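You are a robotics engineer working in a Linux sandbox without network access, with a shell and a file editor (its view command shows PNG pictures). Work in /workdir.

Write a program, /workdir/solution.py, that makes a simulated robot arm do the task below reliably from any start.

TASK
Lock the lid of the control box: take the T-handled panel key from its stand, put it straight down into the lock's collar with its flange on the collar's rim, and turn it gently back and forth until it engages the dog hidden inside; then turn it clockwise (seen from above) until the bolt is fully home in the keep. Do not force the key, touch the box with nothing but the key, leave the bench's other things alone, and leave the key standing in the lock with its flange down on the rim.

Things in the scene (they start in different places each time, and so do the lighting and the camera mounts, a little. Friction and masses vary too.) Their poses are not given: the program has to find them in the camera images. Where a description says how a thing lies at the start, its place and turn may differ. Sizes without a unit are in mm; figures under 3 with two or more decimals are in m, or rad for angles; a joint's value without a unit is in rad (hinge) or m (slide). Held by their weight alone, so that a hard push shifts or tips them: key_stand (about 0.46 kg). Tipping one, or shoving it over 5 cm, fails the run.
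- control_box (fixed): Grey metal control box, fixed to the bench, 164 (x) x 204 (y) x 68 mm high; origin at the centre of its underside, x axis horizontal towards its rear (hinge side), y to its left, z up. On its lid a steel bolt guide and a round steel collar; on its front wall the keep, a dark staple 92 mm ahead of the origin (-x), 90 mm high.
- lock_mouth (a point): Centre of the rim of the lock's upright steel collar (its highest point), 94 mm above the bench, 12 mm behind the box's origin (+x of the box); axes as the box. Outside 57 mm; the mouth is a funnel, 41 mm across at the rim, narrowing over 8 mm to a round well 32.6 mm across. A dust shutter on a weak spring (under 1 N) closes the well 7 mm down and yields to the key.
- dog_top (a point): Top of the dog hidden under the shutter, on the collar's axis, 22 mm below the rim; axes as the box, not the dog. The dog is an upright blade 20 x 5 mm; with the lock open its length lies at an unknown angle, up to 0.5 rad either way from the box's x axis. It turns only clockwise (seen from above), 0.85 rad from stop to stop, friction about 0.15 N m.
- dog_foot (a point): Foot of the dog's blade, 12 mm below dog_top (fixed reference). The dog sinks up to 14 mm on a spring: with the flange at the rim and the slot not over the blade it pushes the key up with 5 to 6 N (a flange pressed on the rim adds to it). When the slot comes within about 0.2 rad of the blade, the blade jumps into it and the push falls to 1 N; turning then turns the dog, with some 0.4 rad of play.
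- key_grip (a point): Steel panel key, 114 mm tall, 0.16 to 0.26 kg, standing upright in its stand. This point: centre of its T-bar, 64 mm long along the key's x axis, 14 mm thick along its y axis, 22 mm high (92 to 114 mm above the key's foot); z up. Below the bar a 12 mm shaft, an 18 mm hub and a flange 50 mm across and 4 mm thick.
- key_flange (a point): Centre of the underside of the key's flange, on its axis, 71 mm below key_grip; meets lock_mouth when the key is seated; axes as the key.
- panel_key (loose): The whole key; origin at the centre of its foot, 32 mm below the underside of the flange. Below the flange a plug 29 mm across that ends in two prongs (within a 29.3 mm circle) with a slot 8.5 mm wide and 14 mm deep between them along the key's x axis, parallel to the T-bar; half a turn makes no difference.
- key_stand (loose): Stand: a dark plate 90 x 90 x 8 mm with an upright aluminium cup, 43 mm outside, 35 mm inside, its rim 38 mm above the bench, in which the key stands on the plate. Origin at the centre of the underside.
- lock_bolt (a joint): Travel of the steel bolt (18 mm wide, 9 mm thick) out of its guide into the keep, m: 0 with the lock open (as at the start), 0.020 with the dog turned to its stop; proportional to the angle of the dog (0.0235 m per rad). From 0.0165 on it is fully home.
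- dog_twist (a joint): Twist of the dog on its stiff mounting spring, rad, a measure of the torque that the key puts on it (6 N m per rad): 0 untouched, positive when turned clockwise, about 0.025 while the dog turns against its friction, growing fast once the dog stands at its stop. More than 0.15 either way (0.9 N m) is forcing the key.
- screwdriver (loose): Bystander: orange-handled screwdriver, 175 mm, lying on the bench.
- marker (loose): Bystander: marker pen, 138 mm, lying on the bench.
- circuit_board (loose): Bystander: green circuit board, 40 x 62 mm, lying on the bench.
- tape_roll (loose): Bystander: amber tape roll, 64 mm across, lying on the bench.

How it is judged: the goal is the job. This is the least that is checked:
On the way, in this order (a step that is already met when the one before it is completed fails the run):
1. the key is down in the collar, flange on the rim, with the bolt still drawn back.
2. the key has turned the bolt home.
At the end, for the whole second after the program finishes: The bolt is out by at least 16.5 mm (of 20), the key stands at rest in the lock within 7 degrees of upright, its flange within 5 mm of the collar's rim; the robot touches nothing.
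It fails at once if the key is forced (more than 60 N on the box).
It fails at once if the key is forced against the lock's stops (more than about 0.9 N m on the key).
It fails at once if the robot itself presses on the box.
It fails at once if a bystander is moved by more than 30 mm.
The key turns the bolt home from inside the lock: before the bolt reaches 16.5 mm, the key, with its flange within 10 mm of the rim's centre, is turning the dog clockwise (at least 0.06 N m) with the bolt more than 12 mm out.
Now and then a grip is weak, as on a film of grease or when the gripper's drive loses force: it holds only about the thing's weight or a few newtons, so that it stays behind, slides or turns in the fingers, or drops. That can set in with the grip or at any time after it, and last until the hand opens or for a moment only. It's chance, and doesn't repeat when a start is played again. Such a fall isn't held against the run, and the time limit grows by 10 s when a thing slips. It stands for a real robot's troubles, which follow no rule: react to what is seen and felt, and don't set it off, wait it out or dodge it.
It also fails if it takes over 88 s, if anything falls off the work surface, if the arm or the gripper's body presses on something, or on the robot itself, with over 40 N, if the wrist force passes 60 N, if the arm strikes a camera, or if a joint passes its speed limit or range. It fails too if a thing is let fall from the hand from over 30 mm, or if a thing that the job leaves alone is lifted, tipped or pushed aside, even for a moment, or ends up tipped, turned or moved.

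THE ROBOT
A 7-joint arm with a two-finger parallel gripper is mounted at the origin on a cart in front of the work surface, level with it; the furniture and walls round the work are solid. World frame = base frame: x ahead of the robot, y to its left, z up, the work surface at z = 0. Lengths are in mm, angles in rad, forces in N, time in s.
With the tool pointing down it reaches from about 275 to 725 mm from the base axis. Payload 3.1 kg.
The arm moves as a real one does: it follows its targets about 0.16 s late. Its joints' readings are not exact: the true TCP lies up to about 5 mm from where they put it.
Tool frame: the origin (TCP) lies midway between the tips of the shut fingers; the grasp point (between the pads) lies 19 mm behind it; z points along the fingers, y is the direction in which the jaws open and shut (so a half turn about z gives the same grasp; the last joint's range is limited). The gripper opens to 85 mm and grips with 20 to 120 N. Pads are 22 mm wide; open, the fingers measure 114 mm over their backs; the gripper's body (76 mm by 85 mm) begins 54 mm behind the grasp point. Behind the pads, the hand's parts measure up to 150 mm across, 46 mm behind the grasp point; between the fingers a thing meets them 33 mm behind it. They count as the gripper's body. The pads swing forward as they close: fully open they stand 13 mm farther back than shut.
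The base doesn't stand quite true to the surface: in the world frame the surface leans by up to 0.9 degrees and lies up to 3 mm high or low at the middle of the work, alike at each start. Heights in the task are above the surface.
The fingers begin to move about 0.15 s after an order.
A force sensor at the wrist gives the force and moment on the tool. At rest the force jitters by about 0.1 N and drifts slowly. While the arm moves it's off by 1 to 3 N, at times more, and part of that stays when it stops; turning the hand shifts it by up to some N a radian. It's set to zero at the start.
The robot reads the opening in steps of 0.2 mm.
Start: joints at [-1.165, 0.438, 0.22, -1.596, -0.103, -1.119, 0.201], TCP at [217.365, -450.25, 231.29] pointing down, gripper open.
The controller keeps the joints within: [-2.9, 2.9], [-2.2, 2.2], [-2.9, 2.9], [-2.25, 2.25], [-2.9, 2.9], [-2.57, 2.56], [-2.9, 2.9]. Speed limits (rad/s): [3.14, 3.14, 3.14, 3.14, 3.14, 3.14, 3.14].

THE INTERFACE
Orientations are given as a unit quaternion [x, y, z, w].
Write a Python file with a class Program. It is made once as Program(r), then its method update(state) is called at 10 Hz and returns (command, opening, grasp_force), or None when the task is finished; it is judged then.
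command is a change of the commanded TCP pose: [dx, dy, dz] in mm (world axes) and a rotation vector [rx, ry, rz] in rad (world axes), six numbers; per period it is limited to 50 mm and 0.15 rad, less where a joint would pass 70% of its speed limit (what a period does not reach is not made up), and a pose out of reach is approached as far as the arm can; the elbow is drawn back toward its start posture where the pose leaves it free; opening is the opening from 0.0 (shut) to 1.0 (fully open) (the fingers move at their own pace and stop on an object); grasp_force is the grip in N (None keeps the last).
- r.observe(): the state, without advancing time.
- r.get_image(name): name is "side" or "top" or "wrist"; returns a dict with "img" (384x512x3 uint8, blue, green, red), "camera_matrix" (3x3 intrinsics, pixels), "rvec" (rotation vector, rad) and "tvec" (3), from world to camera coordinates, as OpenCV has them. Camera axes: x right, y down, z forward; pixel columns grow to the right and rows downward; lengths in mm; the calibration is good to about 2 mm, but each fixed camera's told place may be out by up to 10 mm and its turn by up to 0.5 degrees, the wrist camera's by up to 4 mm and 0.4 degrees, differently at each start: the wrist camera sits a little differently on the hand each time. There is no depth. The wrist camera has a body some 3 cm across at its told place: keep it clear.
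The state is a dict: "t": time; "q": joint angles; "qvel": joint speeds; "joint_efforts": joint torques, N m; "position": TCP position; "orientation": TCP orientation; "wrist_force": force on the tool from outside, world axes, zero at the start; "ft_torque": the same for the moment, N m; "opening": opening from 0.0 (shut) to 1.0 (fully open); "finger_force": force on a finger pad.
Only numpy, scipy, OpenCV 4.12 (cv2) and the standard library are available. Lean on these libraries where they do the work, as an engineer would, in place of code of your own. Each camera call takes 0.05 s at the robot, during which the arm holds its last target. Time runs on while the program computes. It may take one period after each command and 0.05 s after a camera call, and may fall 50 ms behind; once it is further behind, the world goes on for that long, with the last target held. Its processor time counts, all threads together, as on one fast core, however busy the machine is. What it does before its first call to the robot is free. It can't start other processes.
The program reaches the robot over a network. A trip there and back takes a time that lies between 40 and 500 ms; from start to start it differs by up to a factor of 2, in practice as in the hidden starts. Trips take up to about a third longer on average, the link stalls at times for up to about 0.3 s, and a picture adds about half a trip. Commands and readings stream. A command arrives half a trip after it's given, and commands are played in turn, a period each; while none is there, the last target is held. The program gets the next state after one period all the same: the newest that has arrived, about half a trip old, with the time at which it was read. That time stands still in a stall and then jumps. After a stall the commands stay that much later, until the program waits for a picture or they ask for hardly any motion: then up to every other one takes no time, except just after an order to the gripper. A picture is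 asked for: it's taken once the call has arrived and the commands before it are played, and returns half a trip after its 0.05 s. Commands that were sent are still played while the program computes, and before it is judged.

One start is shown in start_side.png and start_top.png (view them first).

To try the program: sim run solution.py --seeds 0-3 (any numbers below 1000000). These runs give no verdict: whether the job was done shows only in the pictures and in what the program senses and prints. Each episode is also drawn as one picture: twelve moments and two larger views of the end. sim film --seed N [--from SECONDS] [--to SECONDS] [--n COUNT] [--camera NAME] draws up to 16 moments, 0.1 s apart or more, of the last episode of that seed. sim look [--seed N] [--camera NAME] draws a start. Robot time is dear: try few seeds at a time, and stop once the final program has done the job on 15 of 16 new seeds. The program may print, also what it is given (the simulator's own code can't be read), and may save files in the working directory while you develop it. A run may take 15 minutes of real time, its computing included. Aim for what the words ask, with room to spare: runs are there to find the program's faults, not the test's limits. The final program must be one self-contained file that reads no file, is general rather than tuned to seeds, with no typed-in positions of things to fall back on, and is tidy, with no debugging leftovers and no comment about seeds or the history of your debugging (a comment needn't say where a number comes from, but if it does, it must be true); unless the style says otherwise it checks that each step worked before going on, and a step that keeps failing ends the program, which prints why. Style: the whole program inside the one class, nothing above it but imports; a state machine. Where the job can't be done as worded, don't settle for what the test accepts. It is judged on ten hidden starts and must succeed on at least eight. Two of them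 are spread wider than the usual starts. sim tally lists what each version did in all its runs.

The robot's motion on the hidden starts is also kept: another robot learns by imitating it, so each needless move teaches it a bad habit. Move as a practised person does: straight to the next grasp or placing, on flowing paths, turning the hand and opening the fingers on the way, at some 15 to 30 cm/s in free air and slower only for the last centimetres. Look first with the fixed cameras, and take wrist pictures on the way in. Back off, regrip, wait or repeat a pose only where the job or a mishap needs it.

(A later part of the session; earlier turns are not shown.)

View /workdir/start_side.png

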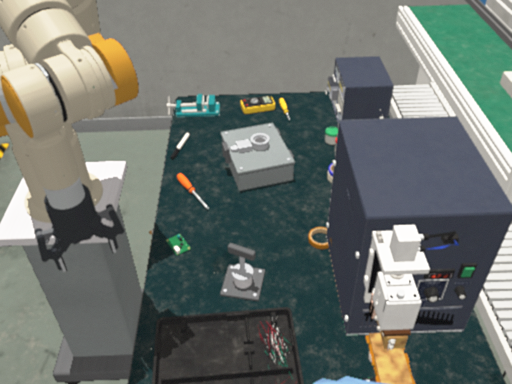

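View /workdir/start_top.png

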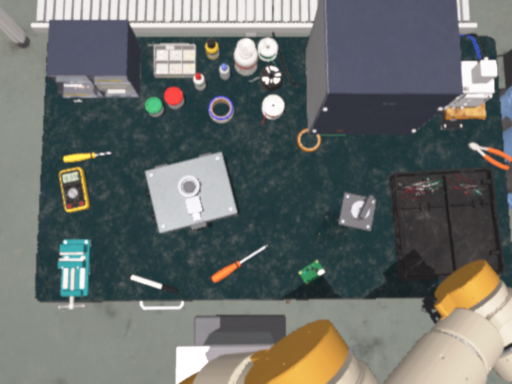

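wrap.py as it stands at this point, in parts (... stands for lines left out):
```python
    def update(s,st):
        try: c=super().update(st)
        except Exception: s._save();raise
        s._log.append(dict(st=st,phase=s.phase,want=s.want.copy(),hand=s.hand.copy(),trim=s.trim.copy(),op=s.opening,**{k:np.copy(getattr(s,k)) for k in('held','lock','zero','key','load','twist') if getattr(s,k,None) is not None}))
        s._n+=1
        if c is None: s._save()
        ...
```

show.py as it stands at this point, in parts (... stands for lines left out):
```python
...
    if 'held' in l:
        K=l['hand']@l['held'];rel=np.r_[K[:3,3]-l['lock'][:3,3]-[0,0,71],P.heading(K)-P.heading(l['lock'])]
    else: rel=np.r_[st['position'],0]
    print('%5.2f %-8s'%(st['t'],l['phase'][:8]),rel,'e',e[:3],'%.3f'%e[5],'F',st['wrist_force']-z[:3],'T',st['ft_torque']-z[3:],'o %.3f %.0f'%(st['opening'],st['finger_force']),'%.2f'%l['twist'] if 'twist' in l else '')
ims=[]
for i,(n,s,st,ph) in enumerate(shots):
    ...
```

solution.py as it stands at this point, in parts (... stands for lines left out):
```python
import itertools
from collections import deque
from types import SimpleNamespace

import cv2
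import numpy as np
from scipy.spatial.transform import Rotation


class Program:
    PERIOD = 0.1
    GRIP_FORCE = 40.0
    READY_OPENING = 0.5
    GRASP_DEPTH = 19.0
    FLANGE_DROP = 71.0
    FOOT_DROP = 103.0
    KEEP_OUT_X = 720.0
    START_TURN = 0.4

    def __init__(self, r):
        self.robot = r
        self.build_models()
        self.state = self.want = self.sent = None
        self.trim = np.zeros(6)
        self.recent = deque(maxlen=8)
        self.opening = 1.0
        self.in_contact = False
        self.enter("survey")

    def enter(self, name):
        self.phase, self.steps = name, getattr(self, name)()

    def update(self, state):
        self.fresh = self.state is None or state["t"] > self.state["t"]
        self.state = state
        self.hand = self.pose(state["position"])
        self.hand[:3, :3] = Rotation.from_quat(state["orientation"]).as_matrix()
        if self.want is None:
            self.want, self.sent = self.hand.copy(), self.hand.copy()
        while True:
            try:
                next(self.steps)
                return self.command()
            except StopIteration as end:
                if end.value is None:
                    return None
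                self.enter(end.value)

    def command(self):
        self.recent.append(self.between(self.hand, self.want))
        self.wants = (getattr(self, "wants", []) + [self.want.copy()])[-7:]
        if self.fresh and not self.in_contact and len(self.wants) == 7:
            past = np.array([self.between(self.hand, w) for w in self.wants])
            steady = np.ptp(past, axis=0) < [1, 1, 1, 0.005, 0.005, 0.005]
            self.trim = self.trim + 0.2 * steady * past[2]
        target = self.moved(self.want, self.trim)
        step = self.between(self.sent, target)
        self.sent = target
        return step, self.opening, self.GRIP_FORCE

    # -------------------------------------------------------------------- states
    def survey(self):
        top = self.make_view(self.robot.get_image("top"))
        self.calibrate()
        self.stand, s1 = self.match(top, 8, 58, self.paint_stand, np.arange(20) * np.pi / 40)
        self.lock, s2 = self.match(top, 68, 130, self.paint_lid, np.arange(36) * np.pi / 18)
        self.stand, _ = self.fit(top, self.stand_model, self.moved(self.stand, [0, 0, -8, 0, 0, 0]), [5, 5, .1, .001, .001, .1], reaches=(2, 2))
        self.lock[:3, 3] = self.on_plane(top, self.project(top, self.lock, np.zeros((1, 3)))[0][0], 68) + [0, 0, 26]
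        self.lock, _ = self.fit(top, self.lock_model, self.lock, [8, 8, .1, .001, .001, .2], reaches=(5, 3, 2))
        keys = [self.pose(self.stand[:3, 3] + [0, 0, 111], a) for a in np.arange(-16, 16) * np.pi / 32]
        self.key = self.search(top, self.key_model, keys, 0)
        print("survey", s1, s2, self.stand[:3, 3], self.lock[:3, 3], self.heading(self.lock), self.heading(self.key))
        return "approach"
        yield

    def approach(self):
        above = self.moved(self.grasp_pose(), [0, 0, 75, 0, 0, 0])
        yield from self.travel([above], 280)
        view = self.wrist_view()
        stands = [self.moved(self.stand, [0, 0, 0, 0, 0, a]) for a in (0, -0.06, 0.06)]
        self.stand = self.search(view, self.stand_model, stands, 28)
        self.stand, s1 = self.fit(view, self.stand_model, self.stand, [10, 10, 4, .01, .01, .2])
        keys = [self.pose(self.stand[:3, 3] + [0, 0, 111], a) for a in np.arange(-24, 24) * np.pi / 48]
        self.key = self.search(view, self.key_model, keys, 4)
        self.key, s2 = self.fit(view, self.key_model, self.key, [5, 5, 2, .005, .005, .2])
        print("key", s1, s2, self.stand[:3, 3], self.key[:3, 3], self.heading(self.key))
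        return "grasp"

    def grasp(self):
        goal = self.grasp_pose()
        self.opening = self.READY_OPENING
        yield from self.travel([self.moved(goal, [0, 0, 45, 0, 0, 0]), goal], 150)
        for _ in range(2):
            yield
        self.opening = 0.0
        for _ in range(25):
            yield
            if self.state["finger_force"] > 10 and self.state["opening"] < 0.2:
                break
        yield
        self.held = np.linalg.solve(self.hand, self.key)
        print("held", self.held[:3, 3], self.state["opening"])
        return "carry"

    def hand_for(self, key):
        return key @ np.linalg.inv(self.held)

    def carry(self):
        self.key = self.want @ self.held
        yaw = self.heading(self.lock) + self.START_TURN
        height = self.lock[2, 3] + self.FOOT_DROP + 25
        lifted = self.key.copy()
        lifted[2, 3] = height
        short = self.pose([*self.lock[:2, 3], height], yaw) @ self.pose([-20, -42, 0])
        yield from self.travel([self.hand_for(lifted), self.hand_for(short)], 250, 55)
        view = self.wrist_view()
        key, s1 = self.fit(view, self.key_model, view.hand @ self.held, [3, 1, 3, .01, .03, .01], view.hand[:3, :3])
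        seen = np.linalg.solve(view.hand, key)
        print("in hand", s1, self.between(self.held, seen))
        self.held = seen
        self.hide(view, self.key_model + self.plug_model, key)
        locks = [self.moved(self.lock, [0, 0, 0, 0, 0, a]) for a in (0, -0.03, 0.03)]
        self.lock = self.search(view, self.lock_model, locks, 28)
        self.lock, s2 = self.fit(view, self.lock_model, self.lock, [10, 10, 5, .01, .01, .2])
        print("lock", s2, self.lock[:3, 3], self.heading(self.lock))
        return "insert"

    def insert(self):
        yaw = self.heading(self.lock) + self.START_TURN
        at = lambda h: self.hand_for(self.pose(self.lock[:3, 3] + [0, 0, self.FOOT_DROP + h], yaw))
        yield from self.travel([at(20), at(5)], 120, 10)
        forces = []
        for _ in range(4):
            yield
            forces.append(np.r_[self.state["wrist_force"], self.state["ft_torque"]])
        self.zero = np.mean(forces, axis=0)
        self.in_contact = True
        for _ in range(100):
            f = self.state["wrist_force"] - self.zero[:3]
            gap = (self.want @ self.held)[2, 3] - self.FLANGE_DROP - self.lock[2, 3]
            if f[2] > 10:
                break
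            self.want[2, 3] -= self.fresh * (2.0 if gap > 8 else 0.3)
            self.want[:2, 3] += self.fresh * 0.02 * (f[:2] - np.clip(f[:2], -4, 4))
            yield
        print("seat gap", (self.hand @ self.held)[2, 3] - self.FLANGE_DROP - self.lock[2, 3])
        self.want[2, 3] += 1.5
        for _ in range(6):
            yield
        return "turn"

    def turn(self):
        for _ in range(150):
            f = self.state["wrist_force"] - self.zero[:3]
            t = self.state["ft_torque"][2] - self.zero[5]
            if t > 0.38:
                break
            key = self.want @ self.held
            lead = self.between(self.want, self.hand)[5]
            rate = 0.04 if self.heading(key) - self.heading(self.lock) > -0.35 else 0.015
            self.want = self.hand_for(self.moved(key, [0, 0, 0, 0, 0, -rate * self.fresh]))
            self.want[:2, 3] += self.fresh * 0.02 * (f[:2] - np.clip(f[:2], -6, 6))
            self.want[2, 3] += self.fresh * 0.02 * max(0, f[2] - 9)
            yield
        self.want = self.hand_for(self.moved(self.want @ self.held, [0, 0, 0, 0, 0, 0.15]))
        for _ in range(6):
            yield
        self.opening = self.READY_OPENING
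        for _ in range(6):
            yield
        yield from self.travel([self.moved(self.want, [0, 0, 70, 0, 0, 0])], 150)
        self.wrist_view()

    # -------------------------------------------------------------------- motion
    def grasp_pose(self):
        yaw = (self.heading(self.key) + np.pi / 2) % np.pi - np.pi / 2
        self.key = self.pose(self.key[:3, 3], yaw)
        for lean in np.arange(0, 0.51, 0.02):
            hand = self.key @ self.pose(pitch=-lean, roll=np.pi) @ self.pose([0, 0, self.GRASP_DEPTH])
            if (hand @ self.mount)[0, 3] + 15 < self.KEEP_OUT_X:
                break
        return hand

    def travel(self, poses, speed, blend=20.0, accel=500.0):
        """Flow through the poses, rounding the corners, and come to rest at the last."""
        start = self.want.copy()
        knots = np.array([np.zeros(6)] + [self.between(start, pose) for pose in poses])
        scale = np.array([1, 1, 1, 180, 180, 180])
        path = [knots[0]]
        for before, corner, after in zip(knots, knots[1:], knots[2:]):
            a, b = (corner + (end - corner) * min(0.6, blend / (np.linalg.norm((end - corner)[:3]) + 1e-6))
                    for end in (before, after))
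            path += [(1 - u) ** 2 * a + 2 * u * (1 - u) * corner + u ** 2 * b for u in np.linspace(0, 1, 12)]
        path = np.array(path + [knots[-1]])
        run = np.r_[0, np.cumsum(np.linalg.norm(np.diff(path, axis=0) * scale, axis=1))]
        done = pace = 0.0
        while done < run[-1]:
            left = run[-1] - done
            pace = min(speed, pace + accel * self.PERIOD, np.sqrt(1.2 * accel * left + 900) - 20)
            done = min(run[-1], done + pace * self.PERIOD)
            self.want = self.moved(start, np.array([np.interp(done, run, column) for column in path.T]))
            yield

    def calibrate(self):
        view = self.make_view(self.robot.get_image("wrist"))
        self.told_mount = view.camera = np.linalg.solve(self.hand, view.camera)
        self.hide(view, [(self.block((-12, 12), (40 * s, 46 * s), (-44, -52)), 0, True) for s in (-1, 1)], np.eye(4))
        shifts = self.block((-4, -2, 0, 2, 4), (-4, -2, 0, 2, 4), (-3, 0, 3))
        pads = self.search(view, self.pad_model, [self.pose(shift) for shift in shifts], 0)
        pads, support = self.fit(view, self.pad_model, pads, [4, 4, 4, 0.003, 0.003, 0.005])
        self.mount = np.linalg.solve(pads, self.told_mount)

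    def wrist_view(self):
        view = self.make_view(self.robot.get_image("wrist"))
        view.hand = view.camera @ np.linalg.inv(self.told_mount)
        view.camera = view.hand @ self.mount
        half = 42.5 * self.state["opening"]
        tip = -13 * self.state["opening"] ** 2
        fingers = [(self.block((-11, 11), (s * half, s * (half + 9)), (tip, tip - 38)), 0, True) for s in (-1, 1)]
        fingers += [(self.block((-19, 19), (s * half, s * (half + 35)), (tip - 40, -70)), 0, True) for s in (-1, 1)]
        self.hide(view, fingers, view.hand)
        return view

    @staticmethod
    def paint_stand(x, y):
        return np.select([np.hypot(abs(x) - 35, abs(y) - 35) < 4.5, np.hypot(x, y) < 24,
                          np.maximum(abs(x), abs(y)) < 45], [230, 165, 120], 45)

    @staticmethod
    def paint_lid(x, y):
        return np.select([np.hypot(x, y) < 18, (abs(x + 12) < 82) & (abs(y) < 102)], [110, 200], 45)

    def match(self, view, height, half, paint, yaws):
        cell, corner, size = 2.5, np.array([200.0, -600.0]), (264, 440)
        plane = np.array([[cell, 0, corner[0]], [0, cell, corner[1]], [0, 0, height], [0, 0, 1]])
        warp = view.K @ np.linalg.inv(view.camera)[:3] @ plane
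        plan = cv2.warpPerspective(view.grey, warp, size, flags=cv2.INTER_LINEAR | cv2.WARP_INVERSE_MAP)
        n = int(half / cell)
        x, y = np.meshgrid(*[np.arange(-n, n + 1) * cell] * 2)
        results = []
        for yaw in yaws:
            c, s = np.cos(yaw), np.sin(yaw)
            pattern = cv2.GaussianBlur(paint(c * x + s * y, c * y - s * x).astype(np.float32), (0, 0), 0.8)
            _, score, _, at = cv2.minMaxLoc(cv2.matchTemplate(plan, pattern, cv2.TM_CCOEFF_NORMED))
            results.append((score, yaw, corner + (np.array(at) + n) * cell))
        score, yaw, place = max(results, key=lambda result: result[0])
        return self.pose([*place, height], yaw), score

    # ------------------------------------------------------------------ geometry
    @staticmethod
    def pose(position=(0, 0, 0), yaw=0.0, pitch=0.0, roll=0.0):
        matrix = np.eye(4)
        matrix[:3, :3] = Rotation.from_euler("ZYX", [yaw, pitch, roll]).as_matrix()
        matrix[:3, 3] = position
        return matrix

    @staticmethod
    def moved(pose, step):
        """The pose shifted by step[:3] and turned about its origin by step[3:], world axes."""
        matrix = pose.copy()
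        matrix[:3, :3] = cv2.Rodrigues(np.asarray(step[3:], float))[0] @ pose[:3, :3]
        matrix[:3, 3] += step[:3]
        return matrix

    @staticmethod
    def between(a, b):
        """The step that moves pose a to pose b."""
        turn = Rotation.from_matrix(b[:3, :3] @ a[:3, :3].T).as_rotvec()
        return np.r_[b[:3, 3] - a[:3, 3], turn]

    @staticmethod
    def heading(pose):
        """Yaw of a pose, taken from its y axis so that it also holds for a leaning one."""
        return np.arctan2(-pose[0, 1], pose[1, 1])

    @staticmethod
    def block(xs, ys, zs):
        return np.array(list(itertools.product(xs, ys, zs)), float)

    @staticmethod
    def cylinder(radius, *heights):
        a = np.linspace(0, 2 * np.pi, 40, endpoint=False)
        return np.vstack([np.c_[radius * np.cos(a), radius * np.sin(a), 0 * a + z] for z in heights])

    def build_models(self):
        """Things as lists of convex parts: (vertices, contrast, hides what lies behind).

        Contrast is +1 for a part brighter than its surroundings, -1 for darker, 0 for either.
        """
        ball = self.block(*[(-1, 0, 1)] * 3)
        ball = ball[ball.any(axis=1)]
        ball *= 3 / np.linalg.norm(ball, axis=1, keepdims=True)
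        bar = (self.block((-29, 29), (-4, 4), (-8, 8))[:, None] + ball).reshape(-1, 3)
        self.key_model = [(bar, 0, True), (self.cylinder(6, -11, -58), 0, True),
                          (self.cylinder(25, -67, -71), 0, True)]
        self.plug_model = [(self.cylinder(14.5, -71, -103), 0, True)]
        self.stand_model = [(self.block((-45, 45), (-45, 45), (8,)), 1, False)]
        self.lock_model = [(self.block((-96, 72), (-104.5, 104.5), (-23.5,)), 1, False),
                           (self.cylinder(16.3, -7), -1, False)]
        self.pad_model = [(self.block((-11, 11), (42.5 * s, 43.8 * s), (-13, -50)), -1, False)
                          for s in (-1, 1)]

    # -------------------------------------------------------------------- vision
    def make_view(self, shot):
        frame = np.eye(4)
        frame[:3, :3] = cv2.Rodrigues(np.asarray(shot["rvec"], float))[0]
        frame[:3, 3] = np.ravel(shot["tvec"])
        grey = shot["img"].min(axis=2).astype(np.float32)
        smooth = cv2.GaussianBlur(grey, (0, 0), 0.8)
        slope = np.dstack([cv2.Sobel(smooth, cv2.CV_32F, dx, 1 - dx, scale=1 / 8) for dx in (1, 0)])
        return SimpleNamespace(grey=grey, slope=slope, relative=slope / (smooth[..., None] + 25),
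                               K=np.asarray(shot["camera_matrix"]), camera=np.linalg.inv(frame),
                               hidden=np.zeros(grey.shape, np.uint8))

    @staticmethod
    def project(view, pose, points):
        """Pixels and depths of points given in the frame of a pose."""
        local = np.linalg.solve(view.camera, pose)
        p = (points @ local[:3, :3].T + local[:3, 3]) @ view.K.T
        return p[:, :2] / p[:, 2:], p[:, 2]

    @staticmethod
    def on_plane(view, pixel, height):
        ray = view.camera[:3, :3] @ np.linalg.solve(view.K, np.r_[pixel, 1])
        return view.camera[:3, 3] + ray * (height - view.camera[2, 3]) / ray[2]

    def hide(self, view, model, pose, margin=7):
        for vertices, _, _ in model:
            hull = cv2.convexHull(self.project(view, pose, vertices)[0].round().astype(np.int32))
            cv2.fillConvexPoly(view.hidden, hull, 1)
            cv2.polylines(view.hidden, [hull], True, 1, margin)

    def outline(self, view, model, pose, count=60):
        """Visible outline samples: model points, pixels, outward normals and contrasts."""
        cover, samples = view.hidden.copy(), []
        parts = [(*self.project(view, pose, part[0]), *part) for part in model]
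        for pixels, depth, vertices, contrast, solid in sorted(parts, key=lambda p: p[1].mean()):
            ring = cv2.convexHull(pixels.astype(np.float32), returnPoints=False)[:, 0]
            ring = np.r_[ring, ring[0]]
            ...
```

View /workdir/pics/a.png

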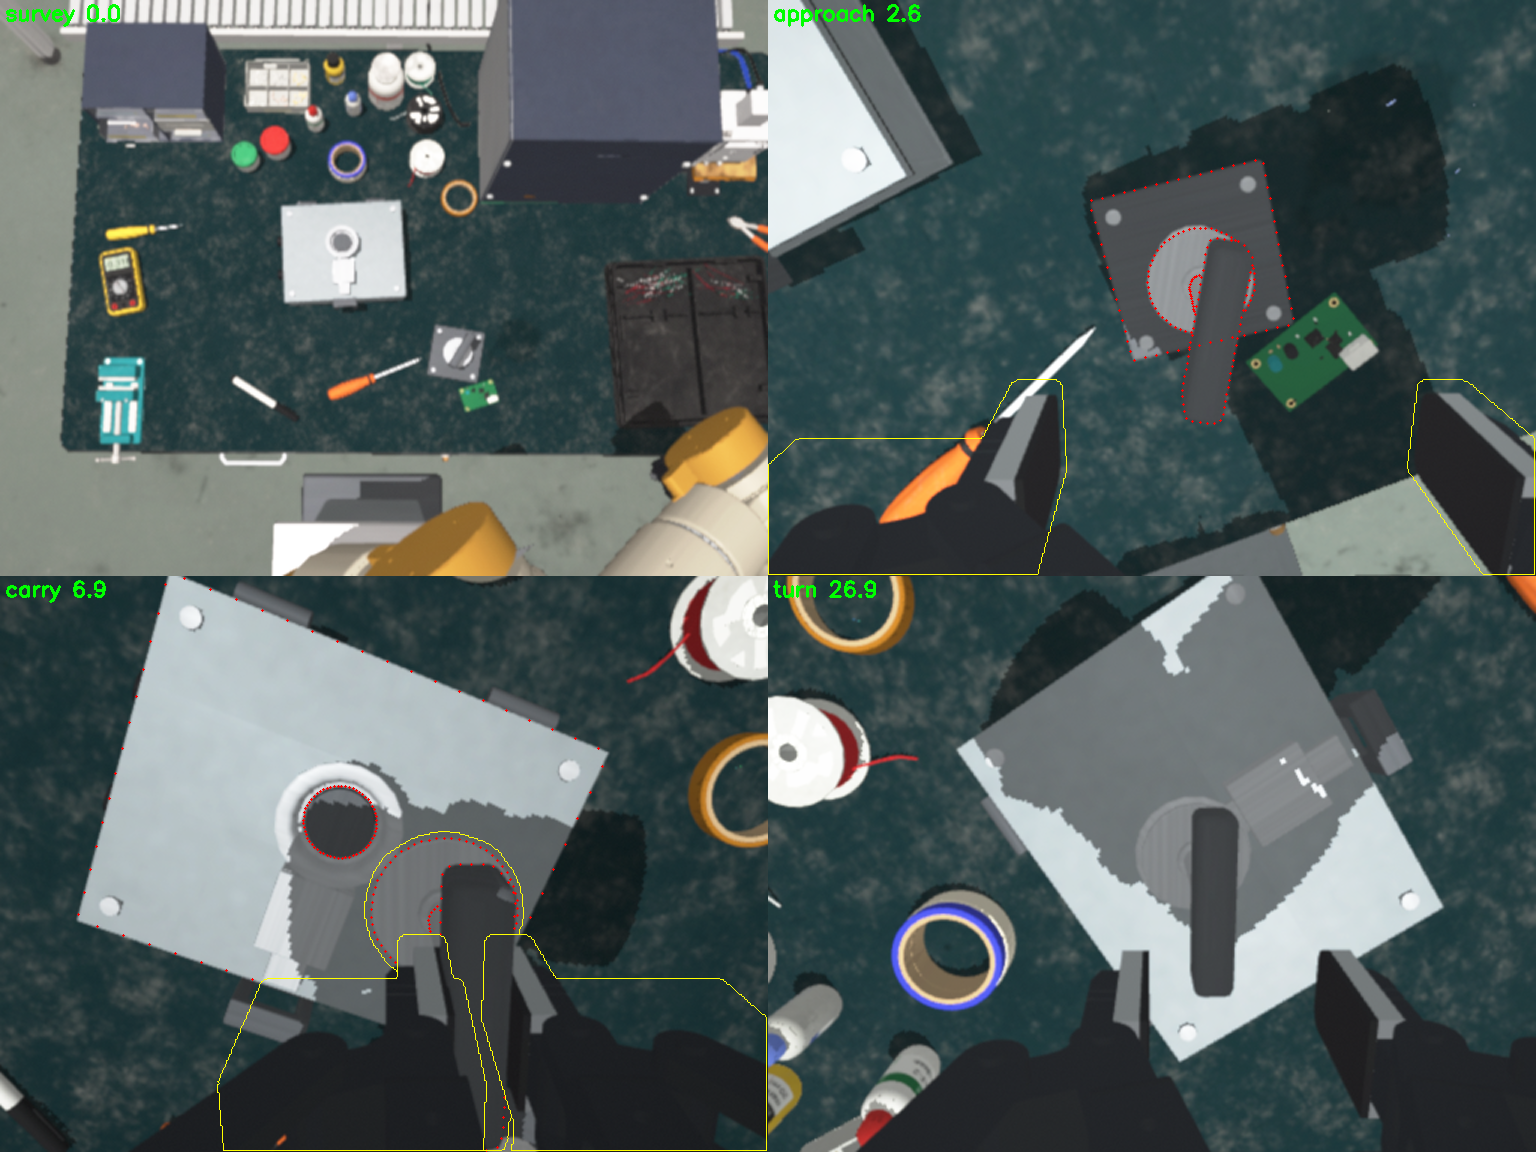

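```bash
cd /workdir; python3 - <<'E'
s=open('solution.py').read()
tail=s[s.index('    # ------------------------------------------------------------------ geometry'):]
match=s[s.index('    @staticmethod\n    def paint_stand'):s.index('    # ------------------------------------------------------------------ geometry')]
top='''import itertools
from collections import Counter, deque
from types import SimpleNamespace

import cv2
import numpy as np
from scipy.spatial.transform import Rotation


class Program:
    PERIOD = 0.1
    START_TARGET = (217.365, -450.25, 231.29)
    SENSOR_BACK = 170.0
    GRASP_DEPTH = 19.0
    CARRY_GRIP, TURN_GRIP = 25.0, 45.0
    READY_OPENING = 0.5
    KEEP_OUT_X = 720.0
    FLANGE_DROP, FOOT_DROP = 71.0, 103.0
    VIEW_HEIGHT = 75.0
    ENTRY_ANGLE = 0.4
    FIRST_STOP, LAST_STOP = -0.5, -1.7
    DOG_STIFFNESS = 6.0
    TWIST_DRIVING, TWIST_STOP, TWIST_CAP = 0.07, 0.33, 0.6
    PUSH_ON_BLADE, PUSH_ON_RIM = 3.2, 9.0
    MAX_TRIES = 3

    def __init__(self, r):
        self.robot = r
        self.build_models()
        self.state = self.want = self.sent = self.held = None
        self.opening, self.grip = 1.0, self.CARRY_GRIP
        self.key_in_lock = False
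        self.mishaps = Counter()
        self.enter("survey")

    def enter(self, name):
        self.phase, self.steps = name, getattr(self, name)()

    def update(self, state):
        self.fresh = self.state is None or state["t"] > self.state["t"]
        self.state = state
        self.hand = self.pose(state["position"])
        self.hand[:3, :3] = Rotation.from_quat(state["orientation"]).as_matrix()
        if self.sent is None:
            self.sent = self.pose(self.START_TARGET, self.heading(self.hand) + np.pi, roll=np.pi)
            self.want = self.sent.copy()
        if self.held is not None and state["opening"] < 0.08:
            self.enter("lose")
        while True:
            try:
                next(self.steps)
                break
            except StopIteration as end:
                if end.value is None:
                    return None
                self.enter(end.value)
        step, self.sent = self.between(self.sent, self.want), self.want.copy()
        return step, self.opening, self.grip

    def retry(self, trouble, state):
        self.mishaps[trouble] += 1
        if self.mishaps[trouble] >= self.MAX_TRIES:
            return self.give_up(trouble + ", again and again")
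        print("Trying again:", trouble)
        return state

    @staticmethod
    def give_up(reason):
        print("Stopping:", reason)

    # -------------------------------------------------------------------- states
    def survey(self):
        for _ in range(self.MAX_TRIES):
            top = self.make_view(self.robot.get_image("top"))
            plate, plate_score = self.match(top, 8, 58, self.paint_stand, np.arange(20) * np.pi / 40)
            lid, lid_score = self.match(top, 68, 130, self.paint_lid, np.arange(36) * np.pi / 18)
            if min(plate_score, lid_score) > 0.65 and self.calibrate():
                break
            yield
        else:
            return self.give_up("cannot make out the stand, the box or the finger pads")
        self.stand, _ = self.fit(top, self.stand_model, self.raised(plate, -8),
                                 [5, 5, 0.1, 0.001, 0.001, 0.1], reaches=(2, 2))
        self.lock, _ = self.fit(top, self.lock_model, self.raised(lid, 26),
                                [8, 8, 0.1, 0.001, 0.001, 0.2], reaches=(5, 3, 2))
        self.key = self.search(top, self.key_model, self.keys_at(self.raised(self.stand, 111)), 0)
        print("survey", plate_score, lid_score, self.stand[:3, 3], self.lock[:3, 3], self.heading(self.lock), self.heading(self.key))
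        return "approach"

    def approach(self):
        yield from self.travel([self.raised(self.grasp_pose(), self.VIEW_HEIGHT)], 280)
        key, support = self.find_standing_key(self.wrist_view())
        print("key", support, key[:3, 3], self.heading(key), key[:2, 2])
        if support < 0.5:
            return self.retry("the key is not where it should stand", "approach")
        self.key = key
        return "grasp"

    def find_standing_key(self, view):
        if self.key_in_lock:
            keys = [key for gap in (0, 5, 10)
                    for key in self.keys_at(self.raised(self.lock, self.FLANGE_DROP + gap))]
            key = self.search(view, self.key_model, keys, 5)
            return self.fit(view, self.key_model, key, [5, 5, 8, 0.05, 0.05, 0.2])
        stands = [self.turned(self.stand, angle) for angle in (0, -0.06, 0.06)]
        stand = self.search(view, self.stand_model, stands, 28)
        stand, support = self.fit(view, self.stand_model, stand, [10, 10, 4, 0.01, 0.01, 0.2])
        if support > 0.5:
            self.stand = stand
        key = self.search(view, self.key_model, self.keys_at(self.raised(self.stand, 111)), 4)
        return self.fit(view, self.key_model, key, [5, 5, 2, 0.005, 0.005, 0.2])

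    def keys_at(self, place):
        return [self.pose(place[:3, 3], yaw) for yaw in np.arange(-20, 20) * np.pi / 40]

    def grasp(self):
        goal = self.grasp_pose()
        self.opening = self.READY_OPENING
        yield from self.travel([self.raised(goal, 45), goal], 160)
        yield
        self.opening, self.grip = 0.0, self.CARRY_GRIP
        if not (yield from self.wait_for(lambda: self.state["opening"] < 0.2 and self.state["finger_force"] > 8, 2.0)):
            return self.retry("no grip on the T-bar", "let_go")
        self.held = np.linalg.solve(self.hand, self.key)
        print("held", self.held[:3, 3], self.state["opening"])
        if self.key_in_lock:
            return "insert"
        return "carry"

    def carry(self):
        lifted = self.want @ self.held
        beside = self.key_target(57, self.ENTRY_ANGLE) @ self.pose([-20, -42, 0])
        lifted[2, 3] = beside[2, 3]
        yield from self.travel([self.hand_for(lifted), self.hand_for(beside)], 260, 55)
        return "aim"

    def aim(self):
        view = self.wrist_view()
        key, key_support = self.fit(view, self.key_model, view.hand @ self.held,
                                    [3, 1, 3, 0.01, 0.02, 0.01], view.hand[:3, :3])
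        print("in hand", key_support, self.between(self.held, np.linalg.solve(view.hand, key)))
        self.held = np.linalg.solve(view.hand, key)
        self.hide(view, self.key_model + self.plug_model, key)
        locks = [self.turned(self.lock, angle) for angle in (0, -0.03, 0.03)]
        lock = self.search(view, self.lock_model, locks, 28)
        lock, support = self.fit(view, self.lock_model, lock, [10, 10, 5, 0.01, 0.01, 0.2])
        print("lock", support, lock[:3, 3], self.heading(lock))
        self.lock = lock
        path = [self.hand_for(self.key_target(gap, self.ENTRY_ANGLE)) for gap in (50, 36)]
        yield from self.travel(path, 130, 14, end_speed=35)
        return "insert"

    def insert(self):
        free = deque([self.wrench()], maxlen=4)
        pressed = 0
        for _ in range(80):
            gap = self.gap(self.hand)
            if gap > 31 and self.fresh:
                free.append(self.wrench())
            self.zero = np.mean(free, axis=0)
            self.feel()
            self.key_in_lock = gap < 24
            pressed = pressed + self.fresh if self.push > self.PUSH_ON_RIM else 0
            if pressed and gap < 4:
                print("seat gap", gap)
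                return "engage"
            if pressed > 15:
                break
            if self.gap(self.want) < -6:
                return self.retry("the key slid up in the fingers", "let_go")
            speed = 0 if pressed else np.clip(3 + 4 * (self.gap(self.want) - 3), 3, 35)
            self.nudge(sink=speed * self.PERIOD)
            yield
        return self.give_up("jam")

    def engage(self):
        self.grip = self.TURN_GRIP
        self.want[2, 3] = self.hand[2, 3] + 0.6
        for _ in range(3):
            yield
        pushes = deque(maxlen=3)
        self.stop_bound = self.FIRST_STOP
        for _ in range(100):
            self.feel()
            pushes.append(self.push)
            if len(pushes) == 3 and np.mean(pushes) < self.PUSH_ON_BLADE or self.twist > 0.12:
                print("engaged", self.angle(self.hand))
                return "turn"
            if self.push > self.PUSH_ON_BLADE:
                self.stop_bound = min(self.FIRST_STOP, self.angle(self.hand) - 1.1)
            self.nudge(turn=-0.05)
            yield

    def turn(self):
        onset = None
        for _ in range(200):
            self.feel()
            angle = self.angle(self.hand)
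            if onset is None and self.twist > self.TWIST_DRIVING:
                onset = angle
                print("onset", onset, "bound", self.stop_bound)
                self.stop_bound = max(self.stop_bound, onset - 0.75)
            if self.twist > self.TWIST_STOP:
                print("stop", angle, "travel", onset - angle)
                return "finish"
            if angle < self.LAST_STOP:
                return self.retry("the dog's stop was not reached", "let_go")
            limit = min(self.stop_bound, angle - (self.TWIST_CAP - max(self.twist, 0.15)) / self.DOG_STIFFNESS)
            room = self.angle(self.want) - limit
            self.nudge(turn=-np.clip(0.5 * room, 0, 0.07))
            yield

    def finish(self):
        slack = self.angle(self.hand) + 0.05 - self.angle(self.want)
        for _ in range(3):
            self.nudge(turn=slack / 3)
            yield
        yield from self.release()
        key, support = self.find_standing_key(self.wrist_view())
        print("end", support, key[:3, 3] - self.lock[:3, 3], key[:2, 2])

    def let_go(self):
        yield from self.release()
        return "approach"

    def lose(self):
        print("lost", self.hand[:3, 3])
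        self.held = None
        for _ in range(10):
            yield
        self.wrist_view()
        self.robot.get_image("top")
        self.robot.get_image("side")

    def release(self):
        if self.held is not None and self.key_in_lock:
            self.key = self.hand @ self.held
        self.held, self.opening = None, self.READY_OPENING
        yield from self.wait_for(lambda: self.state["opening"] > 0.18, 1.5)
        yield from self.travel([self.raised(self.want, self.VIEW_HEIGHT)], 180)

    # --------------------------------------------------------------------- touch
    def wrench(self):
        """Upward force, and the moment in the axes of the hand."""
        return np.r_[self.state["wrist_force"][2], self.hand[:3, :3].T @ self.state["ft_torque"]]

    def feel(self):
        load = self.wrench() - self.zero
        moment = self.hand[:3, :3] @ load[1:]
        foot = self.hand @ self.held @ [0, 0, -self.FOOT_DROP, 1]
        x, y, z = (foot - self.hand @ [0, 0, -self.SENSOR_BACK, 1])[:3] / 1000
        self.push = load[0]
        self.side = np.array([moment[1] + x * self.push, y * self.push - moment[0]]) / z
        self.twist = moment @ [x, y, z] / z
        self.load = np.r_[self.side, self.push]

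    def nudge(self, sink=0.0, turn=0.0):
        if self.fresh:
            give = np.clip(0.05 * (self.side - np.clip(self.side, -2.5, 2.5)), -0.4, 0.4)
            ease = 0.01 * max(0.0, self.push - self.PUSH_ON_RIM)
            key = self.moved(self.want @ self.held, [*give, ease - sink, 0, 0, turn])
            self.want = self.hand_for(key)

    def gap(self, hand):
        return (hand @ self.held)[2, 3] - self.FLANGE_DROP - self.lock[2, 3]

    def angle(self, hand):
        """Angle of the key to the box, within the half turn that the job covers."""
        angle = self.heading(hand @ self.held) - self.heading(self.lock)
        return (angle + 2.2) % np.pi - 2.2

    # -------------------------------------------------------------------- motion
    def hand_for(self, key):
        return key @ np.linalg.inv(self.held)

    def key_target(self, gap, angle):
        yaw = (self.heading(self.lock) + np.pi / 2) % np.pi - np.pi / 2 + angle
        return self.pose(self.lock[:3, 3] + [0, 0, self.FLANGE_DROP + gap], yaw)

    def grasp_pose(self):
        yaw = (self.heading(self.key) + np.pi / 2) % np.pi - np.pi / 2
        self.key = self.pose(self.key[:3, 3], yaw)
        for lean in np.arange(0, 0.51, 0.02):
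            hand = self.key @ self.pose(pitch=-lean, roll=np.pi) @ self.pose([0, 0, self.GRASP_DEPTH])
            if (hand @ self.mount)[0, 3] + 15 < self.KEEP_OUT_X:
                break
        return hand

    def wait_for(self, condition, seconds):
        for _ in range(round(seconds / self.PERIOD)):
            yield
            if condition():
                return True
        return False

    def travel(self, poses, speed, blend=20.0, end_speed=10.0, accel=500.0):
        """Flow through the poses, rounding the corners and slowing down toward the last."""
        start = self.want.copy()
        knots = np.array([np.zeros(6)] + [self.between(start, pose) for pose in poses])
        scale = np.array([1, 1, 1, 180, 180, 180])
        path = [knots[0]]
        for before, corner, after in zip(knots, knots[1:], knots[2:]):
            a, b = (corner + (end - corner) * min(0.6, blend / (np.linalg.norm((end - corner)[:3]) + 1e-6))
                    for end in (before, after))
            path += [(1 - u) ** 2 * a + 2 * u * (1 - u) * corner + u ** 2 * b for u in np.linspace(0, 1, 12)]
        path = np.array(path + [knots[-1]])
        run = np.r_[0, np.cumsum(np.linalg.norm(np.diff(path, axis=0) * scale, axis=1))]
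        done = pace = 0.0
        while done < run[-1]:
            braking = np.sqrt(1.2 * accel * (run[-1] - done) + (end_speed + 20) ** 2) - 20
            pace = min(speed, pace + accel * self.PERIOD, braking)
            done = min(run[-1], done + pace * self.PERIOD)
            self.want = self.moved(start, np.array([np.interp(done, run, column) for column in path.T]))
            yield

    def calibrate(self):
        view = self.make_view(self.robot.get_image("wrist"))
        self.told_mount = view.camera = np.linalg.solve(self.hand, view.camera)
        self.hide(view, [(self.block((-12, 12), (40 * s, 46 * s), (-44, -52)), 0, True) for s in (-1, 1)], np.eye(4))
        shifts = self.block((-4, -2, 0, 2, 4), (-4, -2, 0, 2, 4), (-3, 0, 3))
        pads = self.search(view, self.pad_model, [self.pose(shift) for shift in shifts], 0)
        pads, support = self.fit(view, self.pad_model, pads, [4, 4, 4, 0.003, 0.003, 0.005])
        self.mount = np.linalg.solve(pads, self.told_mount)
        return support > 0.5

    def wrist_view(self):
        view = self.make_view(self.robot.get_image("wrist"))
        view.hand = view.camera @ np.linalg.inv(self.told_mount)
        view.camera = view.hand @ self.mount
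        half = 42.5 * self.state["opening"]
        tip = -13 * self.state["opening"] ** 2
        fingers = [(self.block((-11, 11), (s * half, s * (half + 9)), (tip, tip - 38)), 0, True) for s in (-1, 1)]
        fingers += [(self.block((-19, 19), (s * half, s * (half + 35)), (tip - 40, -70)), 0, True) for s in (-1, 1)]
        self.hide(view, fingers, view.hand)
        return view

'''
tail=tail.replace('''    @staticmethod
    def between(''','''    def raised(self, pose, height):
        return self.moved(pose, [0, 0, height, 0, 0, 0])

    def turned(self, pose, angle):
        return self.moved(pose, [0, 0, 0, 0, 0, angle])

    @staticmethod
    def between(''')
open('solution.py','w').write(top+match+tail)
s=open('wrap.py').read().replace("trim=s.trim.copy(),","").replace("'zero',","")
open('wrap.py','w').write(s)
s=open('show.py').read()
s=s.replace("""'F',st['wrist_force']-z[:3],'T',st['ft_torque']-z[3:],""","""'F',l.get('load',st['wrist_force']),""")
open('show.py','w').write(s)
E
python3 - <<'E'
import sys;sys.path.insert(0,'/workdir')
from solution import *
P=Program;h=np.eye(4);h[:3,:3]=Rotation.from_quat([ 0.84710279, -0.53141441, -0.00281441, -0.00276829]).as_matrix()
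print(P.between(h,P.pose([0,0,0],P.heading(h)+np.pi,roll=np.pi)))
E
sh go.sh 0; python3 show.py 33444 3.5 40 1
```

```text
[ 0.00000000e+00  0.00000000e+00  0.00000000e+00 -7.68137424e-03
 -1.82596456e-03 -6.54936055e-06]
seed 0: ran (16.73 s, 0.12 s of it while the program computed)
  peaks (forces smoothed over 0.04 s; joint_speed as a share of its limit): {'wrist_N': 27.11, 'joint_speed': 0.21}
  printed:
    id 33444
    survey 0.8979341983795166 0.9360105991363525 [ 450.449 -156.862    0.   ] [636.729  41.954  94.001] 0.05066637796910141 -0.47123889803846897
    0.0 approach | key 0.75 [ 444.069 -162.028  109.595] -0.5524292442002813 [-0.003 -0.006]
    2.6 grasp | held [  1.072  -0.473 -19.464] 0.1599765807962529
    4.5 carry | 6.7 aim | in hand 0.7230769230769231 [ 1.162  0.509 -0.424  0.006 -0.02   0.002]
    lock 0.9905660377358491 [630.379  37.058  92.797] 0.05674363289468554
    7.5 insert | seat gap 3.0725400748961675
    9.2 engage | engaged -0.040530399679120865
    10.7 turn | onset -0.040530399679120865 bound -1.0913177083736052
    stop -0.9611693900259184 travel 0.9206389903467975
    13.5 finish | end 0.7232142857142857 [ 0.98  -0.397 74.837] [-0.025  0.022]
seed 0 drawn, picture: /workdir/pics/film_12_0.png
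1 run
 3.58 grasp    [446.22 -161.64 128.17   0.00] e [  2.15   0.39  36.88] 0.008 F [ -2.85  -0.76  -0.45] o 0.499 0 
 3.68 grasp    [445.41 -161.88 114.19   0.00] e [  1.34   0.15  23.60] 0.001 F [ -2.93  -0.22  -0.17] o 0.499 0 
 3.77 grasp    [445.03 -161.86 104.75   0.00] e [  0.96   0.16  14.15] -0.001 F [ -2.77  -0.71  -0.04] o 0.499 0 
 3.86 grasp    [444.62 -161.81  98.33   0.00] e [  0.55   0.22   7.74] -0.001 F [ -2.84  -0.34  -0.31] o 0.499 0 
 3.98 grasp    [444.27 -161.89  92.61   0.00] e [  0.21   0.14   2.02] -0.001 F [ -3.32  -0.02  -0.13] o 0.499 0 
 4.08 grasp    [444.17 -162.34  91.28   0.00] e [  0.11  -0.31   0.68] -0.001 F [ -2.97  -0.22  -0.15] o 0.499 0 
 4.18 grasp    [443.63 -162.86  90.95   0.00] e [ -0.44  -0.83   0.35] 0.002 F [ -2.81  -0.53  -0.26] o 0.499 0 
 4.28 grasp    [442.58 -162.27  90.45   0.00] e [ -1.49  -0.24  -0.15] 0.001 F [ -2.76  -0.13  -0.49] o 0.359 0 
 4.38 grasp    [441.96 -161.88  90.05   0.00] e [ -2.11   0.15  -0.54] 0.001 F [ -3.26  -0.01  -0.58] o 0.199 0 
 4.48 carry    [-192.66 -203.98 -55.41  -0.60] e [ -1.20   0.16  -5.46] 0.000 F [ -2.97   0.13  -2.96] o 0.160 30 
 4.58 carry    [-192.10 -204.04 -55.25  -0.60] e [ -0.63   0.10 -15.30] -0.000 F [ -2.89  -0.15  -2.74] o 0.160 30 
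 4.68 carry    [-191.77 -204.11 -55.14  -0.60] e [ -0.27   0.04 -30.19] -0.000 F [ -3.31  -0.50  -2.25] o 0.160 30 
 4.78 carry    [-191.23 -204.04 -54.78  -0.60] e [  0.29   0.11 -49.83] -0.000 F [ -3.57  -0.65  -2.57] o 0.160 30 
 4.88 carry    [-192.58 -203.29 -52.84  -0.60] e [ -2.54  -0.21 -72.72] -0.007 F [ -3.15  -0.19  -4.01] o 0.160 30 
 4.98 carry    [-193.26 -203.68 -42.73  -0.60] e [-11.57  -7.40 -84.50] -0.051 F [ -2.12  -0.27  -3.11] o 0.160 30 
 5.08 carry    [-192.59 -204.23 -26.78  -0.60] e [-25.22 -19.71 -80.26] -0.126 F [ -3.05  -0.99  -4.00] o 0.160 30 
 5.18 carry    [-191.84 -202.56  -7.47  -0.60] e [-40.59 -31.16 -64.31] -0.206 F [ -3.14  -1.66  -4.07] o 0.160 30 
 5.28 carry    [-189.35 -201.17  15.55  -0.59] e [-54.37 -43.07 -41.45] -0.278 F [ -3.01  -1.80  -2.92] o 0.160 30 
 5.38 carry    [-181.77 -196.34  35.29  -0.55] e [-63.03 -51.57 -21.71] -0.328 F [ -3.83  -0.32  -1.19] o 0.160 30 
 5.48 carry    [-168.62 -186.29  49.61  -0.49] e [-66.12 -54.78  -7.39] -0.351 F [ -4.51  -2.17  -1.55] o 0.160 30 
 5.55 carry    [-158.68 -178.28  55.17  -0.44] e [-72.45 -60.12  -1.83] -0.385 F [ -4.58  -0.03  -0.79] o 0.160 30 
 5.67 carry    [-138.43 -162.00  59.68  -0.33] e [-68.44 -57.25   2.67] -0.366 F [ -3.41  -0.73  -1.72] o 0.160 30 
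 5.78 carry    [-122.76 -148.59  59.66  -0.25] e [-67.93 -56.27   2.65] -0.360 F [ -4.25  -2.28  -2.19] o 0.160 30 
 5.88 carry    [-105.34 -134.18  59.54  -0.16] e [-63.81 -52.79   2.53] -0.337 F [ -4.57  -2.81  -1.07] o 0.160 30 
 5.98 carry    [-89.14 -120.83  59.47  -0.07] e [-59.05 -48.89   2.47] -0.312 F [ -4.10  -1.21  -1.60] o 0.160 30 
 6.08 carry    [-73.10 -107.57  59.32   0.01] e [-52.62 -43.57   2.32] -0.278 F [ -5.02  -0.92  -2.95] o 0.160 30 
 6.18 carry    [-58.05 -95.04  59.12   0.09] e [-45.36 -37.48   2.11] -0.240 F [ -5.62  -2.44  -1.42] o 0.160 30 
 6.27 carry    [-46.76 -85.65  58.94   0.15] e [-40.07 -33.07   1.94] -0.212 F [ -6.61  -3.23  -2.54] o 0.160 30 
 6.37 carry    [-34.85 -75.77  58.76   0.21] e [-32.38 -26.71   1.76] -0.172 F [ -5.88  -3.29  -2.76] o 0.160 30 
 6.48 carry    [-23.22 -66.14  58.60   0.27] e [-23.24 -19.20   1.60] -0.124 F [ -6.41  -3.44  -2.67] o 0.160 30 
 6.57 carry    [-16.41 -60.50  58.49   0.31] e [-16.75 -13.86   1.48] -0.090 F [ -6.51  -4.11  -2.95] o 0.160 30 
 6.68 aim      [ -1.09 -49.55  59.94   0.34] e [ -8.14 -12.65   2.31] -0.051 F [ -4.41  -3.59  -2.00] o 0.160 30 
 7.05 aim      [  7.92 -39.63  58.82   0.39] e [  2.62 -12.41   3.18] -0.002 F [ -5.77  -3.63  -2.57] o 0.160 30 
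 7.15 aim      [  7.83 -40.61  58.86   0.39] e [  4.77 -25.89   5.82] -0.005 F [ -6.00  -3.58  -2.30] o 0.160 30 
 7.25 aim      [  7.40 -41.40  58.76   0.39] e [  6.25 -37.44   9.68] -0.008 F [ -5.85  -4.04  -3.00] o 0.160 30 
 7.35 aim      [  8.12 -38.11  57.87   0.39] e [  7.79 -38.24  16.21] -0.009 F [ -4.08  -5.12  -0.81] o 0.160 30 
 7.44 aim      [  5.19 -27.88  52.65   0.39] e [  4.84 -27.94  16.68] -0.006 F [ -6.47  -3.10  -3.97] o 0.160 30 
 7.55 insert   [  2.21 -13.74  49.97   0.40] e [  1.98 -13.78  17.49] -0.001 F [ -0.00  -0.00   0.00] o 0.160 30 -0.00
 7.64 insert   [  1.30  -4.25  47.82   0.40] e [  1.23  -4.27  18.83] 0.003 F [  0.03   0.14   0.33] o 0.160 30 -0.01
 7.75 insert   [  0.17  -0.09  42.81   0.40] e [  0.18  -0.12  17.31] 0.003 F [ -0.21  -0.03  -0.86] o 0.160 30 -0.00
 7.85 insert   [  1.28  -0.57  40.53   0.40] e [  1.41  -0.61  18.52] 0.000 F [  0.13  -0.21   0.83] o 0.160 30 0.01
 7.95 insert   [  0.84  -0.90  35.09   0.40] e [  0.92  -0.92  16.59] -0.002 F [ -0.01  -0.20   0.02] o 0.160 30 -0.01
 8.05 insert   [  0.36  -0.70  29.96   0.40] e [  0.39  -0.70  14.96] -0.003 F [  0.04  -0.14  -0.77] o 0.160 30 0.01
 8.13 insert   [  0.27  -0.51  26.51   0.40] e [  0.29  -0.51  15.01] -0.003 F [  0.03  -0.19  -0.17] o 0.160 30 0.01
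 8.24 insert   [  0.25  -0.27  22.49   0.40] e [  0.26  -0.26  14.49] -0.002 F [  0.00  -0.25   0.66] o 0.160 30 0.02
 8.33 insert   [  0.11  -0.13  19.33   0.40] e [  0.12  -0.13  13.63] -0.001 F [  0.07  -0.23   0.72] o 0.160 30 0.01
 8.44 insert   [  0.13  -0.04  15.79   0.40] e [  0.13  -0.04  11.47] -0.001 F [ -0.08  -0.22   0.51] o 0.160 30 -0.00
 8.54 insert   [  0.11  -0.01  12.26   0.40] e [  0.12  -0.01   8.77] -0.001 F [  0.06  -0.22   0.46] o 0.160 30 0.01
 8.65 insert   [  0.04  -0.18   8.59   0.40] e [  0.04  -0.18   5.60] -0.001 F [  0.27  -0.59  -0.04] o 0.160 30 -0.00
 8.73 insert   [ -0.04  -0.14   6.45   0.40] e [ -0.04  -0.15   3.76] -0.001 F [  0.34  -0.74   0.77] o 0.160 30 0.00
 8.85 insert   [ -0.10  -0.09   4.58   0.40] e [ -0.11  -0.10   2.19] -0.001 F [  0.47  -0.84   0.39] o 0.160 30 -0.00
 8.95 insert   [ -0.39  -0.13   3.50   0.40] e [ -0.41  -0.13   1.40] -0.000 F [  0.53  -0.98   0.69] o 0.160 30 -0.01
 9.05 insert   [ -0.50  -0.21   3.12   0.40] e [ -0.51  -0.23   1.32] -0.000 F [  0.40  -0.47   6.13] o 0.160 31 -0.02
 9.15 engage   [ -0.49  -0.27   3.07   0.40] e [ -0.49  -0.29  -0.60] 0.000 F [  0.56  -0.29  12.55] o 0.160 32 -0.04
 9.23 engage   [ -0.44  -0.26   3.06   0.40] e [ -0.44  -0.29  -0.62] 0.000 F [  0.56  -0.29  12.55] o 0.160 32 -0.04
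 9.35 engage   [ -0.35  -0.32   3.04   0.40] e [ -0.34  -0.35  -0.63] 0.000 F [  0.56  -0.29  12.55] o 0.158 47 -0.04
 9.44 engage   [ -0.35  -0.30   3.07   0.40] e [ -0.29  -0.42  -0.67] 0.050 F [ -0.63  -0.23  15.72] o 0.158 47 -0.03
 9.53 engage   [ -0.39  -0.21   3.11   0.40] e [ -0.29  -0.40  -0.64] 0.100 F [ -0.58  -1.04  10.58] o 0.158 46 -0.01
 9.65 engage   [ -0.53  -0.16   3.17   0.40] e [ -0.40  -0.42  -0.58] 0.150 F [  0.01  -1.54   6.01] o 0.158 45 0.00
 9.75 engage   [ -0.44  -0.19   3.15   0.39] e [ -0.30  -0.52  -0.61] 0.189 F [ -1.11  -1.42   6.96] o 0.158 45 0.02
 9.85 engage   [ -0.01   0.15   3.17   0.35] e [  0.14  -0.19  -0.59] 0.202 F [ -1.00  -0.95   6.48] o 0.158 45 0.02
 9.95 engage   [  0.07   0.34   3.18   0.31] e [  0.21  -0.01  -0.58] 0.206 F [ -1.19  -1.07   6.57] o 0.158 45 0.03
10.05 engage   [  0.13   0.44   3.20   0.26] e [  0.25   0.08  -0.56] 0.208 F [ -1.25  -0.92   6.44] o 0.158 45 0.03
10.13 engage   [  0.21   0.52   3.21   0.22] e [  0.33   0.13  -0.55] 0.217 F [ -1.26  -0.97   6.32] o 0.158 45 0.02
10.25 engage   [  0.40   0.62   3.24   0.16] e [  0.50   0.25  -0.52] 0.209 F [ -1.49  -1.01   7.52] o 0.158 45 0.04
10.33 engage   [  0.29   0.56   3.25   0.12] e [  0.38   0.17  -0.51] 0.217 F [ -1.21  -1.11   6.95] o 0.158 45 0.02
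10.45 engage   [  0.29   0.49   3.26   0.06] e [  0.34   0.11  -0.50] 0.209 F [ -1.28  -1.34   7.23] o 0.158 45 0.02
10.55 engage   [  0.35   0.32   3.30   0.01] e [  0.39  -0.06  -0.46] 0.209 F [ -1.12  -1.77   7.92] o 0.158 45 0.03
10.65 turn     [  0.38   0.30   3.30  -0.04] e [  0.40  -0.12  -0.46] 0.229 F [ -1.03  -1.69   8.35] o 0.158 45 0.14
10.73 turn     [  0.37   0.33   3.31  -0.08] e [  0.36  -0.15  -0.45] 0.259 F [ -1.12  -1.66   8.03] o 0.158 45 0.21
10.85 turn     [  0.39   0.37   3.34  -0.14] e [  0.35  -0.13  -0.42] 0.270 F [ -1.13  -1.61   7.93] o 0.158 45 0.19
10.95 turn     [  0.39   0.39   3.35  -0.20] e [  0.30  -0.12  -0.41] 0.285 F [ -1.12  -1.49   8.08] o 0.158 45 0.17
11.04 turn     [  0.41   0.42   3.36  -0.25] e [  0.29  -0.09  -0.40] 0.296 F [ -1.19  -1.44   8.71] o 0.158 45 0.19
11.15 turn     [  0.43   0.44   3.38  -0.33] e [  0.28  -0.05  -0.38] 0.292 F [ -1.27  -1.44   8.42] o 0.158 45 0.17
11.23 turn     [  0.44   0.50   3.37  -0.39] e [  0.24  -0.01  -0.39] 0.304 F [ -1.38  -1.45   9.18] o 0.158 45 0.17
11.32 turn     [  0.45   0.53   3.38  -0.45] e [  0.24   0.06  -0.38] 0.291 F [ -1.37  -1.41   9.33] o 0.158 45 0.17
11.45 turn     [  0.46   0.57   3.39  -0.54] e [  0.28   0.21  -0.38] 0.228 F [ -1.36  -1.37   8.81] o 0.158 45 0.17
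11.55 turn     [  0.48   0.59   3.40  -0.61] e [  0.34   0.34  -0.37] 0.171 F [ -1.43  -1.32   9.79] o 0.158 46 0.19
11.65 turn     [  0.51   0.63   3.42  -0.67] e [  0.43   0.46  -0.38] 0.113 F [ -1.46  -1.28  10.99] o 0.158 46 0.17
11.74 turn     [  0.53   0.67   3.42  -0.72] e [  0.49   0.58  -0.39] 0.070 F [ -1.58  -1.31  10.51] o 0.158 46 0.16
11.85 turn     [  0.54   0.71   3.42  -0.75] e [  0.52   0.64  -0.40] 0.055 F [ -1.42  -1.21  10.77] o 0.158 46 0.16
11.95 turn     [  0.49   0.68   3.44  -0.77] e [  0.47   0.62  -0.39] 0.055 F [ -0.91  -1.01   9.70] o 0.158 46 0.16
12.05 turn     [  0.49   0.90   3.46  -0.78] e [  0.47   0.87  -0.39] 0.060 F [ -1.02  -3.15  10.92] o 0.158 46 0.15
12.15 turn     [  0.60   1.44   3.51  -0.79] e [  0.56   1.54  -0.38] 0.062 F [ -1.91  -5.51  12.81] o 0.158 46 0.16
12.25 turn     [  0.60   1.68   3.55  -0.80] e [  0.56   1.94  -0.39] 0.059 F [ -2.41  -6.12  13.84] o 0.158 46 0.18
12.34 turn     [  0.58   1.89   3.57  -0.82] e [  0.54   2.37  -0.42] 0.058 F [ -2.56  -6.83  14.32] o 0.158 46 0.18
12.44 turn     [  0.66   1.86   3.55  -0.83] e [  0.66   2.53  -0.50] 0.057 F [ -3.05  -6.22  15.57] o 0.158 46 0.18
12.54 turn     [  0.80   1.80   3.52  -0.84] e [  0.85   2.64  -0.61] 0.058 F [ -3.72  -5.94  16.79] o 0.158 46 0.17
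12.64 turn     [  0.93   1.68   3.50  -0.86] e [  1.08   2.68  -0.72] 0.057 F [ -4.47  -5.58  18.31] o 0.158 47 0.19
12.74 turn     [  1.02   1.60   3.48  -0.87] e [  1.27   2.73  -0.86] 0.057 F [ -4.70  -4.96  20.60] o 0.158 47 0.19
12.85 turn     [  1.04   1.47   3.43  -0.88] e [  1.42   2.70  -1.06] 0.054 F [ -4.88  -4.38  23.30] o 0.158 47 0.20
12.95 turn     [  1.09   1.39   3.40  -0.90] e [  1.59   2.69  -1.25] 0.053 F [ -5.15  -3.99  25.72] o 0.158 48 0.22
13.03 turn     [  1.10   1.28   3.35  -0.91] e [  1.75   2.64  -1.50] 0.053 F [ -5.32  -3.55  28.41] o 0.158 48 0.22
13.13 turn     [  1.06   1.22   3.37  -0.92] e [  1.83   2.63  -1.66] 0.052 F [ -4.98  -3.49  27.37] o 0.158 48 0.22
13.25 turn     [  0.97   1.23   3.37  -0.93] e [  1.84   2.71  -1.82] 0.048 F [ -4.30  -3.53  25.44] o 0.158 48 0.25
13.35 turn     [  0.90   1.24   3.39  -0.94] e [  1.83   2.78  -1.96] 0.045 F [ -3.66  -3.61  24.18] o 0.158 48 0.28
13.42 turn     [  0.84   1.25   3.40  -0.95] e [  1.82   2.86  -2.09] 0.043 F [ -3.36  -3.66  23.01] o 0.158 47 0.31
13.54 finish   [  0.73   1.29   3.41  -0.96] e [  1.77   3.00  -2.20] 0.003 F [ -2.57  -3.71  21.10] o 0.158 47 0.34
13.64 finish   [  0.66   1.31   3.42  -0.97] e [  1.75   3.14  -2.31] -0.033 F [ -2.57  -3.71  21.10] o 0.158 47 0.34
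13.74 finish   [  0.58   1.33   3.43  -0.98] e [  1.72   3.27  -2.42] -0.067 F [ -2.57  -3.71  21.10] o 0.158 47 0.34
13.85 finish   [629.76  39.87 147.31   0.00] e [  1.70   3.31  -2.42] -0.067 F [ -2.57  -3.71  21.10] o 0.158 47 0.34
13.95 finish   [629.74  39.95 147.34   0.00] e [  1.69   3.38  -2.38] -0.052 F [ -2.57  -3.71  21.10] o 0.158 46 0.34
14.05 finish   [629.46  39.96 147.36   0.00] e [  1.41   3.39  -2.36] -0.028 F [ -2.57  -3.71  21.10] o 0.158 46 0.34
14.15 finish   [629.21  39.93 147.36   0.00] e [  1.16   3.36  -2.36] -0.010 F [ -2.57  -3.71  21.10] o 0.158 46 0.34
14.25 finish   [626.76  41.67 145.13   0.00] e [ -1.30   5.10  -9.59] -0.003 F [ -2.57  -3.71  21.10] o 0.298 0 0.34
14.33 finish   [626.76  40.87 145.76   0.00] e [ -1.29   4.30 -18.96] 0.001 F [ -2.57  -3.71  21.10] o 0.444 0 0.34
14.45 finish   [627.65  38.62 147.99   0.00] e [ -0.40   2.05 -31.73] 0.000 F [ -2.57  -3.71  21.10] o 0.499 0 0.34
14.55 finish   [628.40  37.82 149.56   0.00] e [  0.35   1.25 -44.87] 0.001 F [ -2.57  -3.71  21.10] o 0.499 0 0.34
14.63 finish   [627.19  37.27 152.67   0.00] e [ -0.86   0.70 -53.56] 0.001 F [ -2.57  -3.71  21.10] o 0.499 0 0.34
14.75 finish   [625.25  36.83 162.55   0.00] e [ -2.81   0.26 -52.64] 0.001 F [ -2.57  -3.71  21.10] o 0.499 0 0.34
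14.84 finish   [627.30  36.64 176.73   0.00] e [ -0.75   0.08 -44.60] -0.001 F [ -2.57  -3.71  21.10] o 0.499 0 0.34
14.94 finish   [628.23  36.60 191.68   0.00] e [  0.18   0.03 -33.04] -0.002 F [ -2.57  -3.71  21.10] o 0.499 0 0.34
15.03 finish   [628.23  36.59 202.98   0.00] e [  0.18   0.03 -21.74] -0.002 F [ -2.57  -3.71  21.10] o 0.499 0 0.34
```

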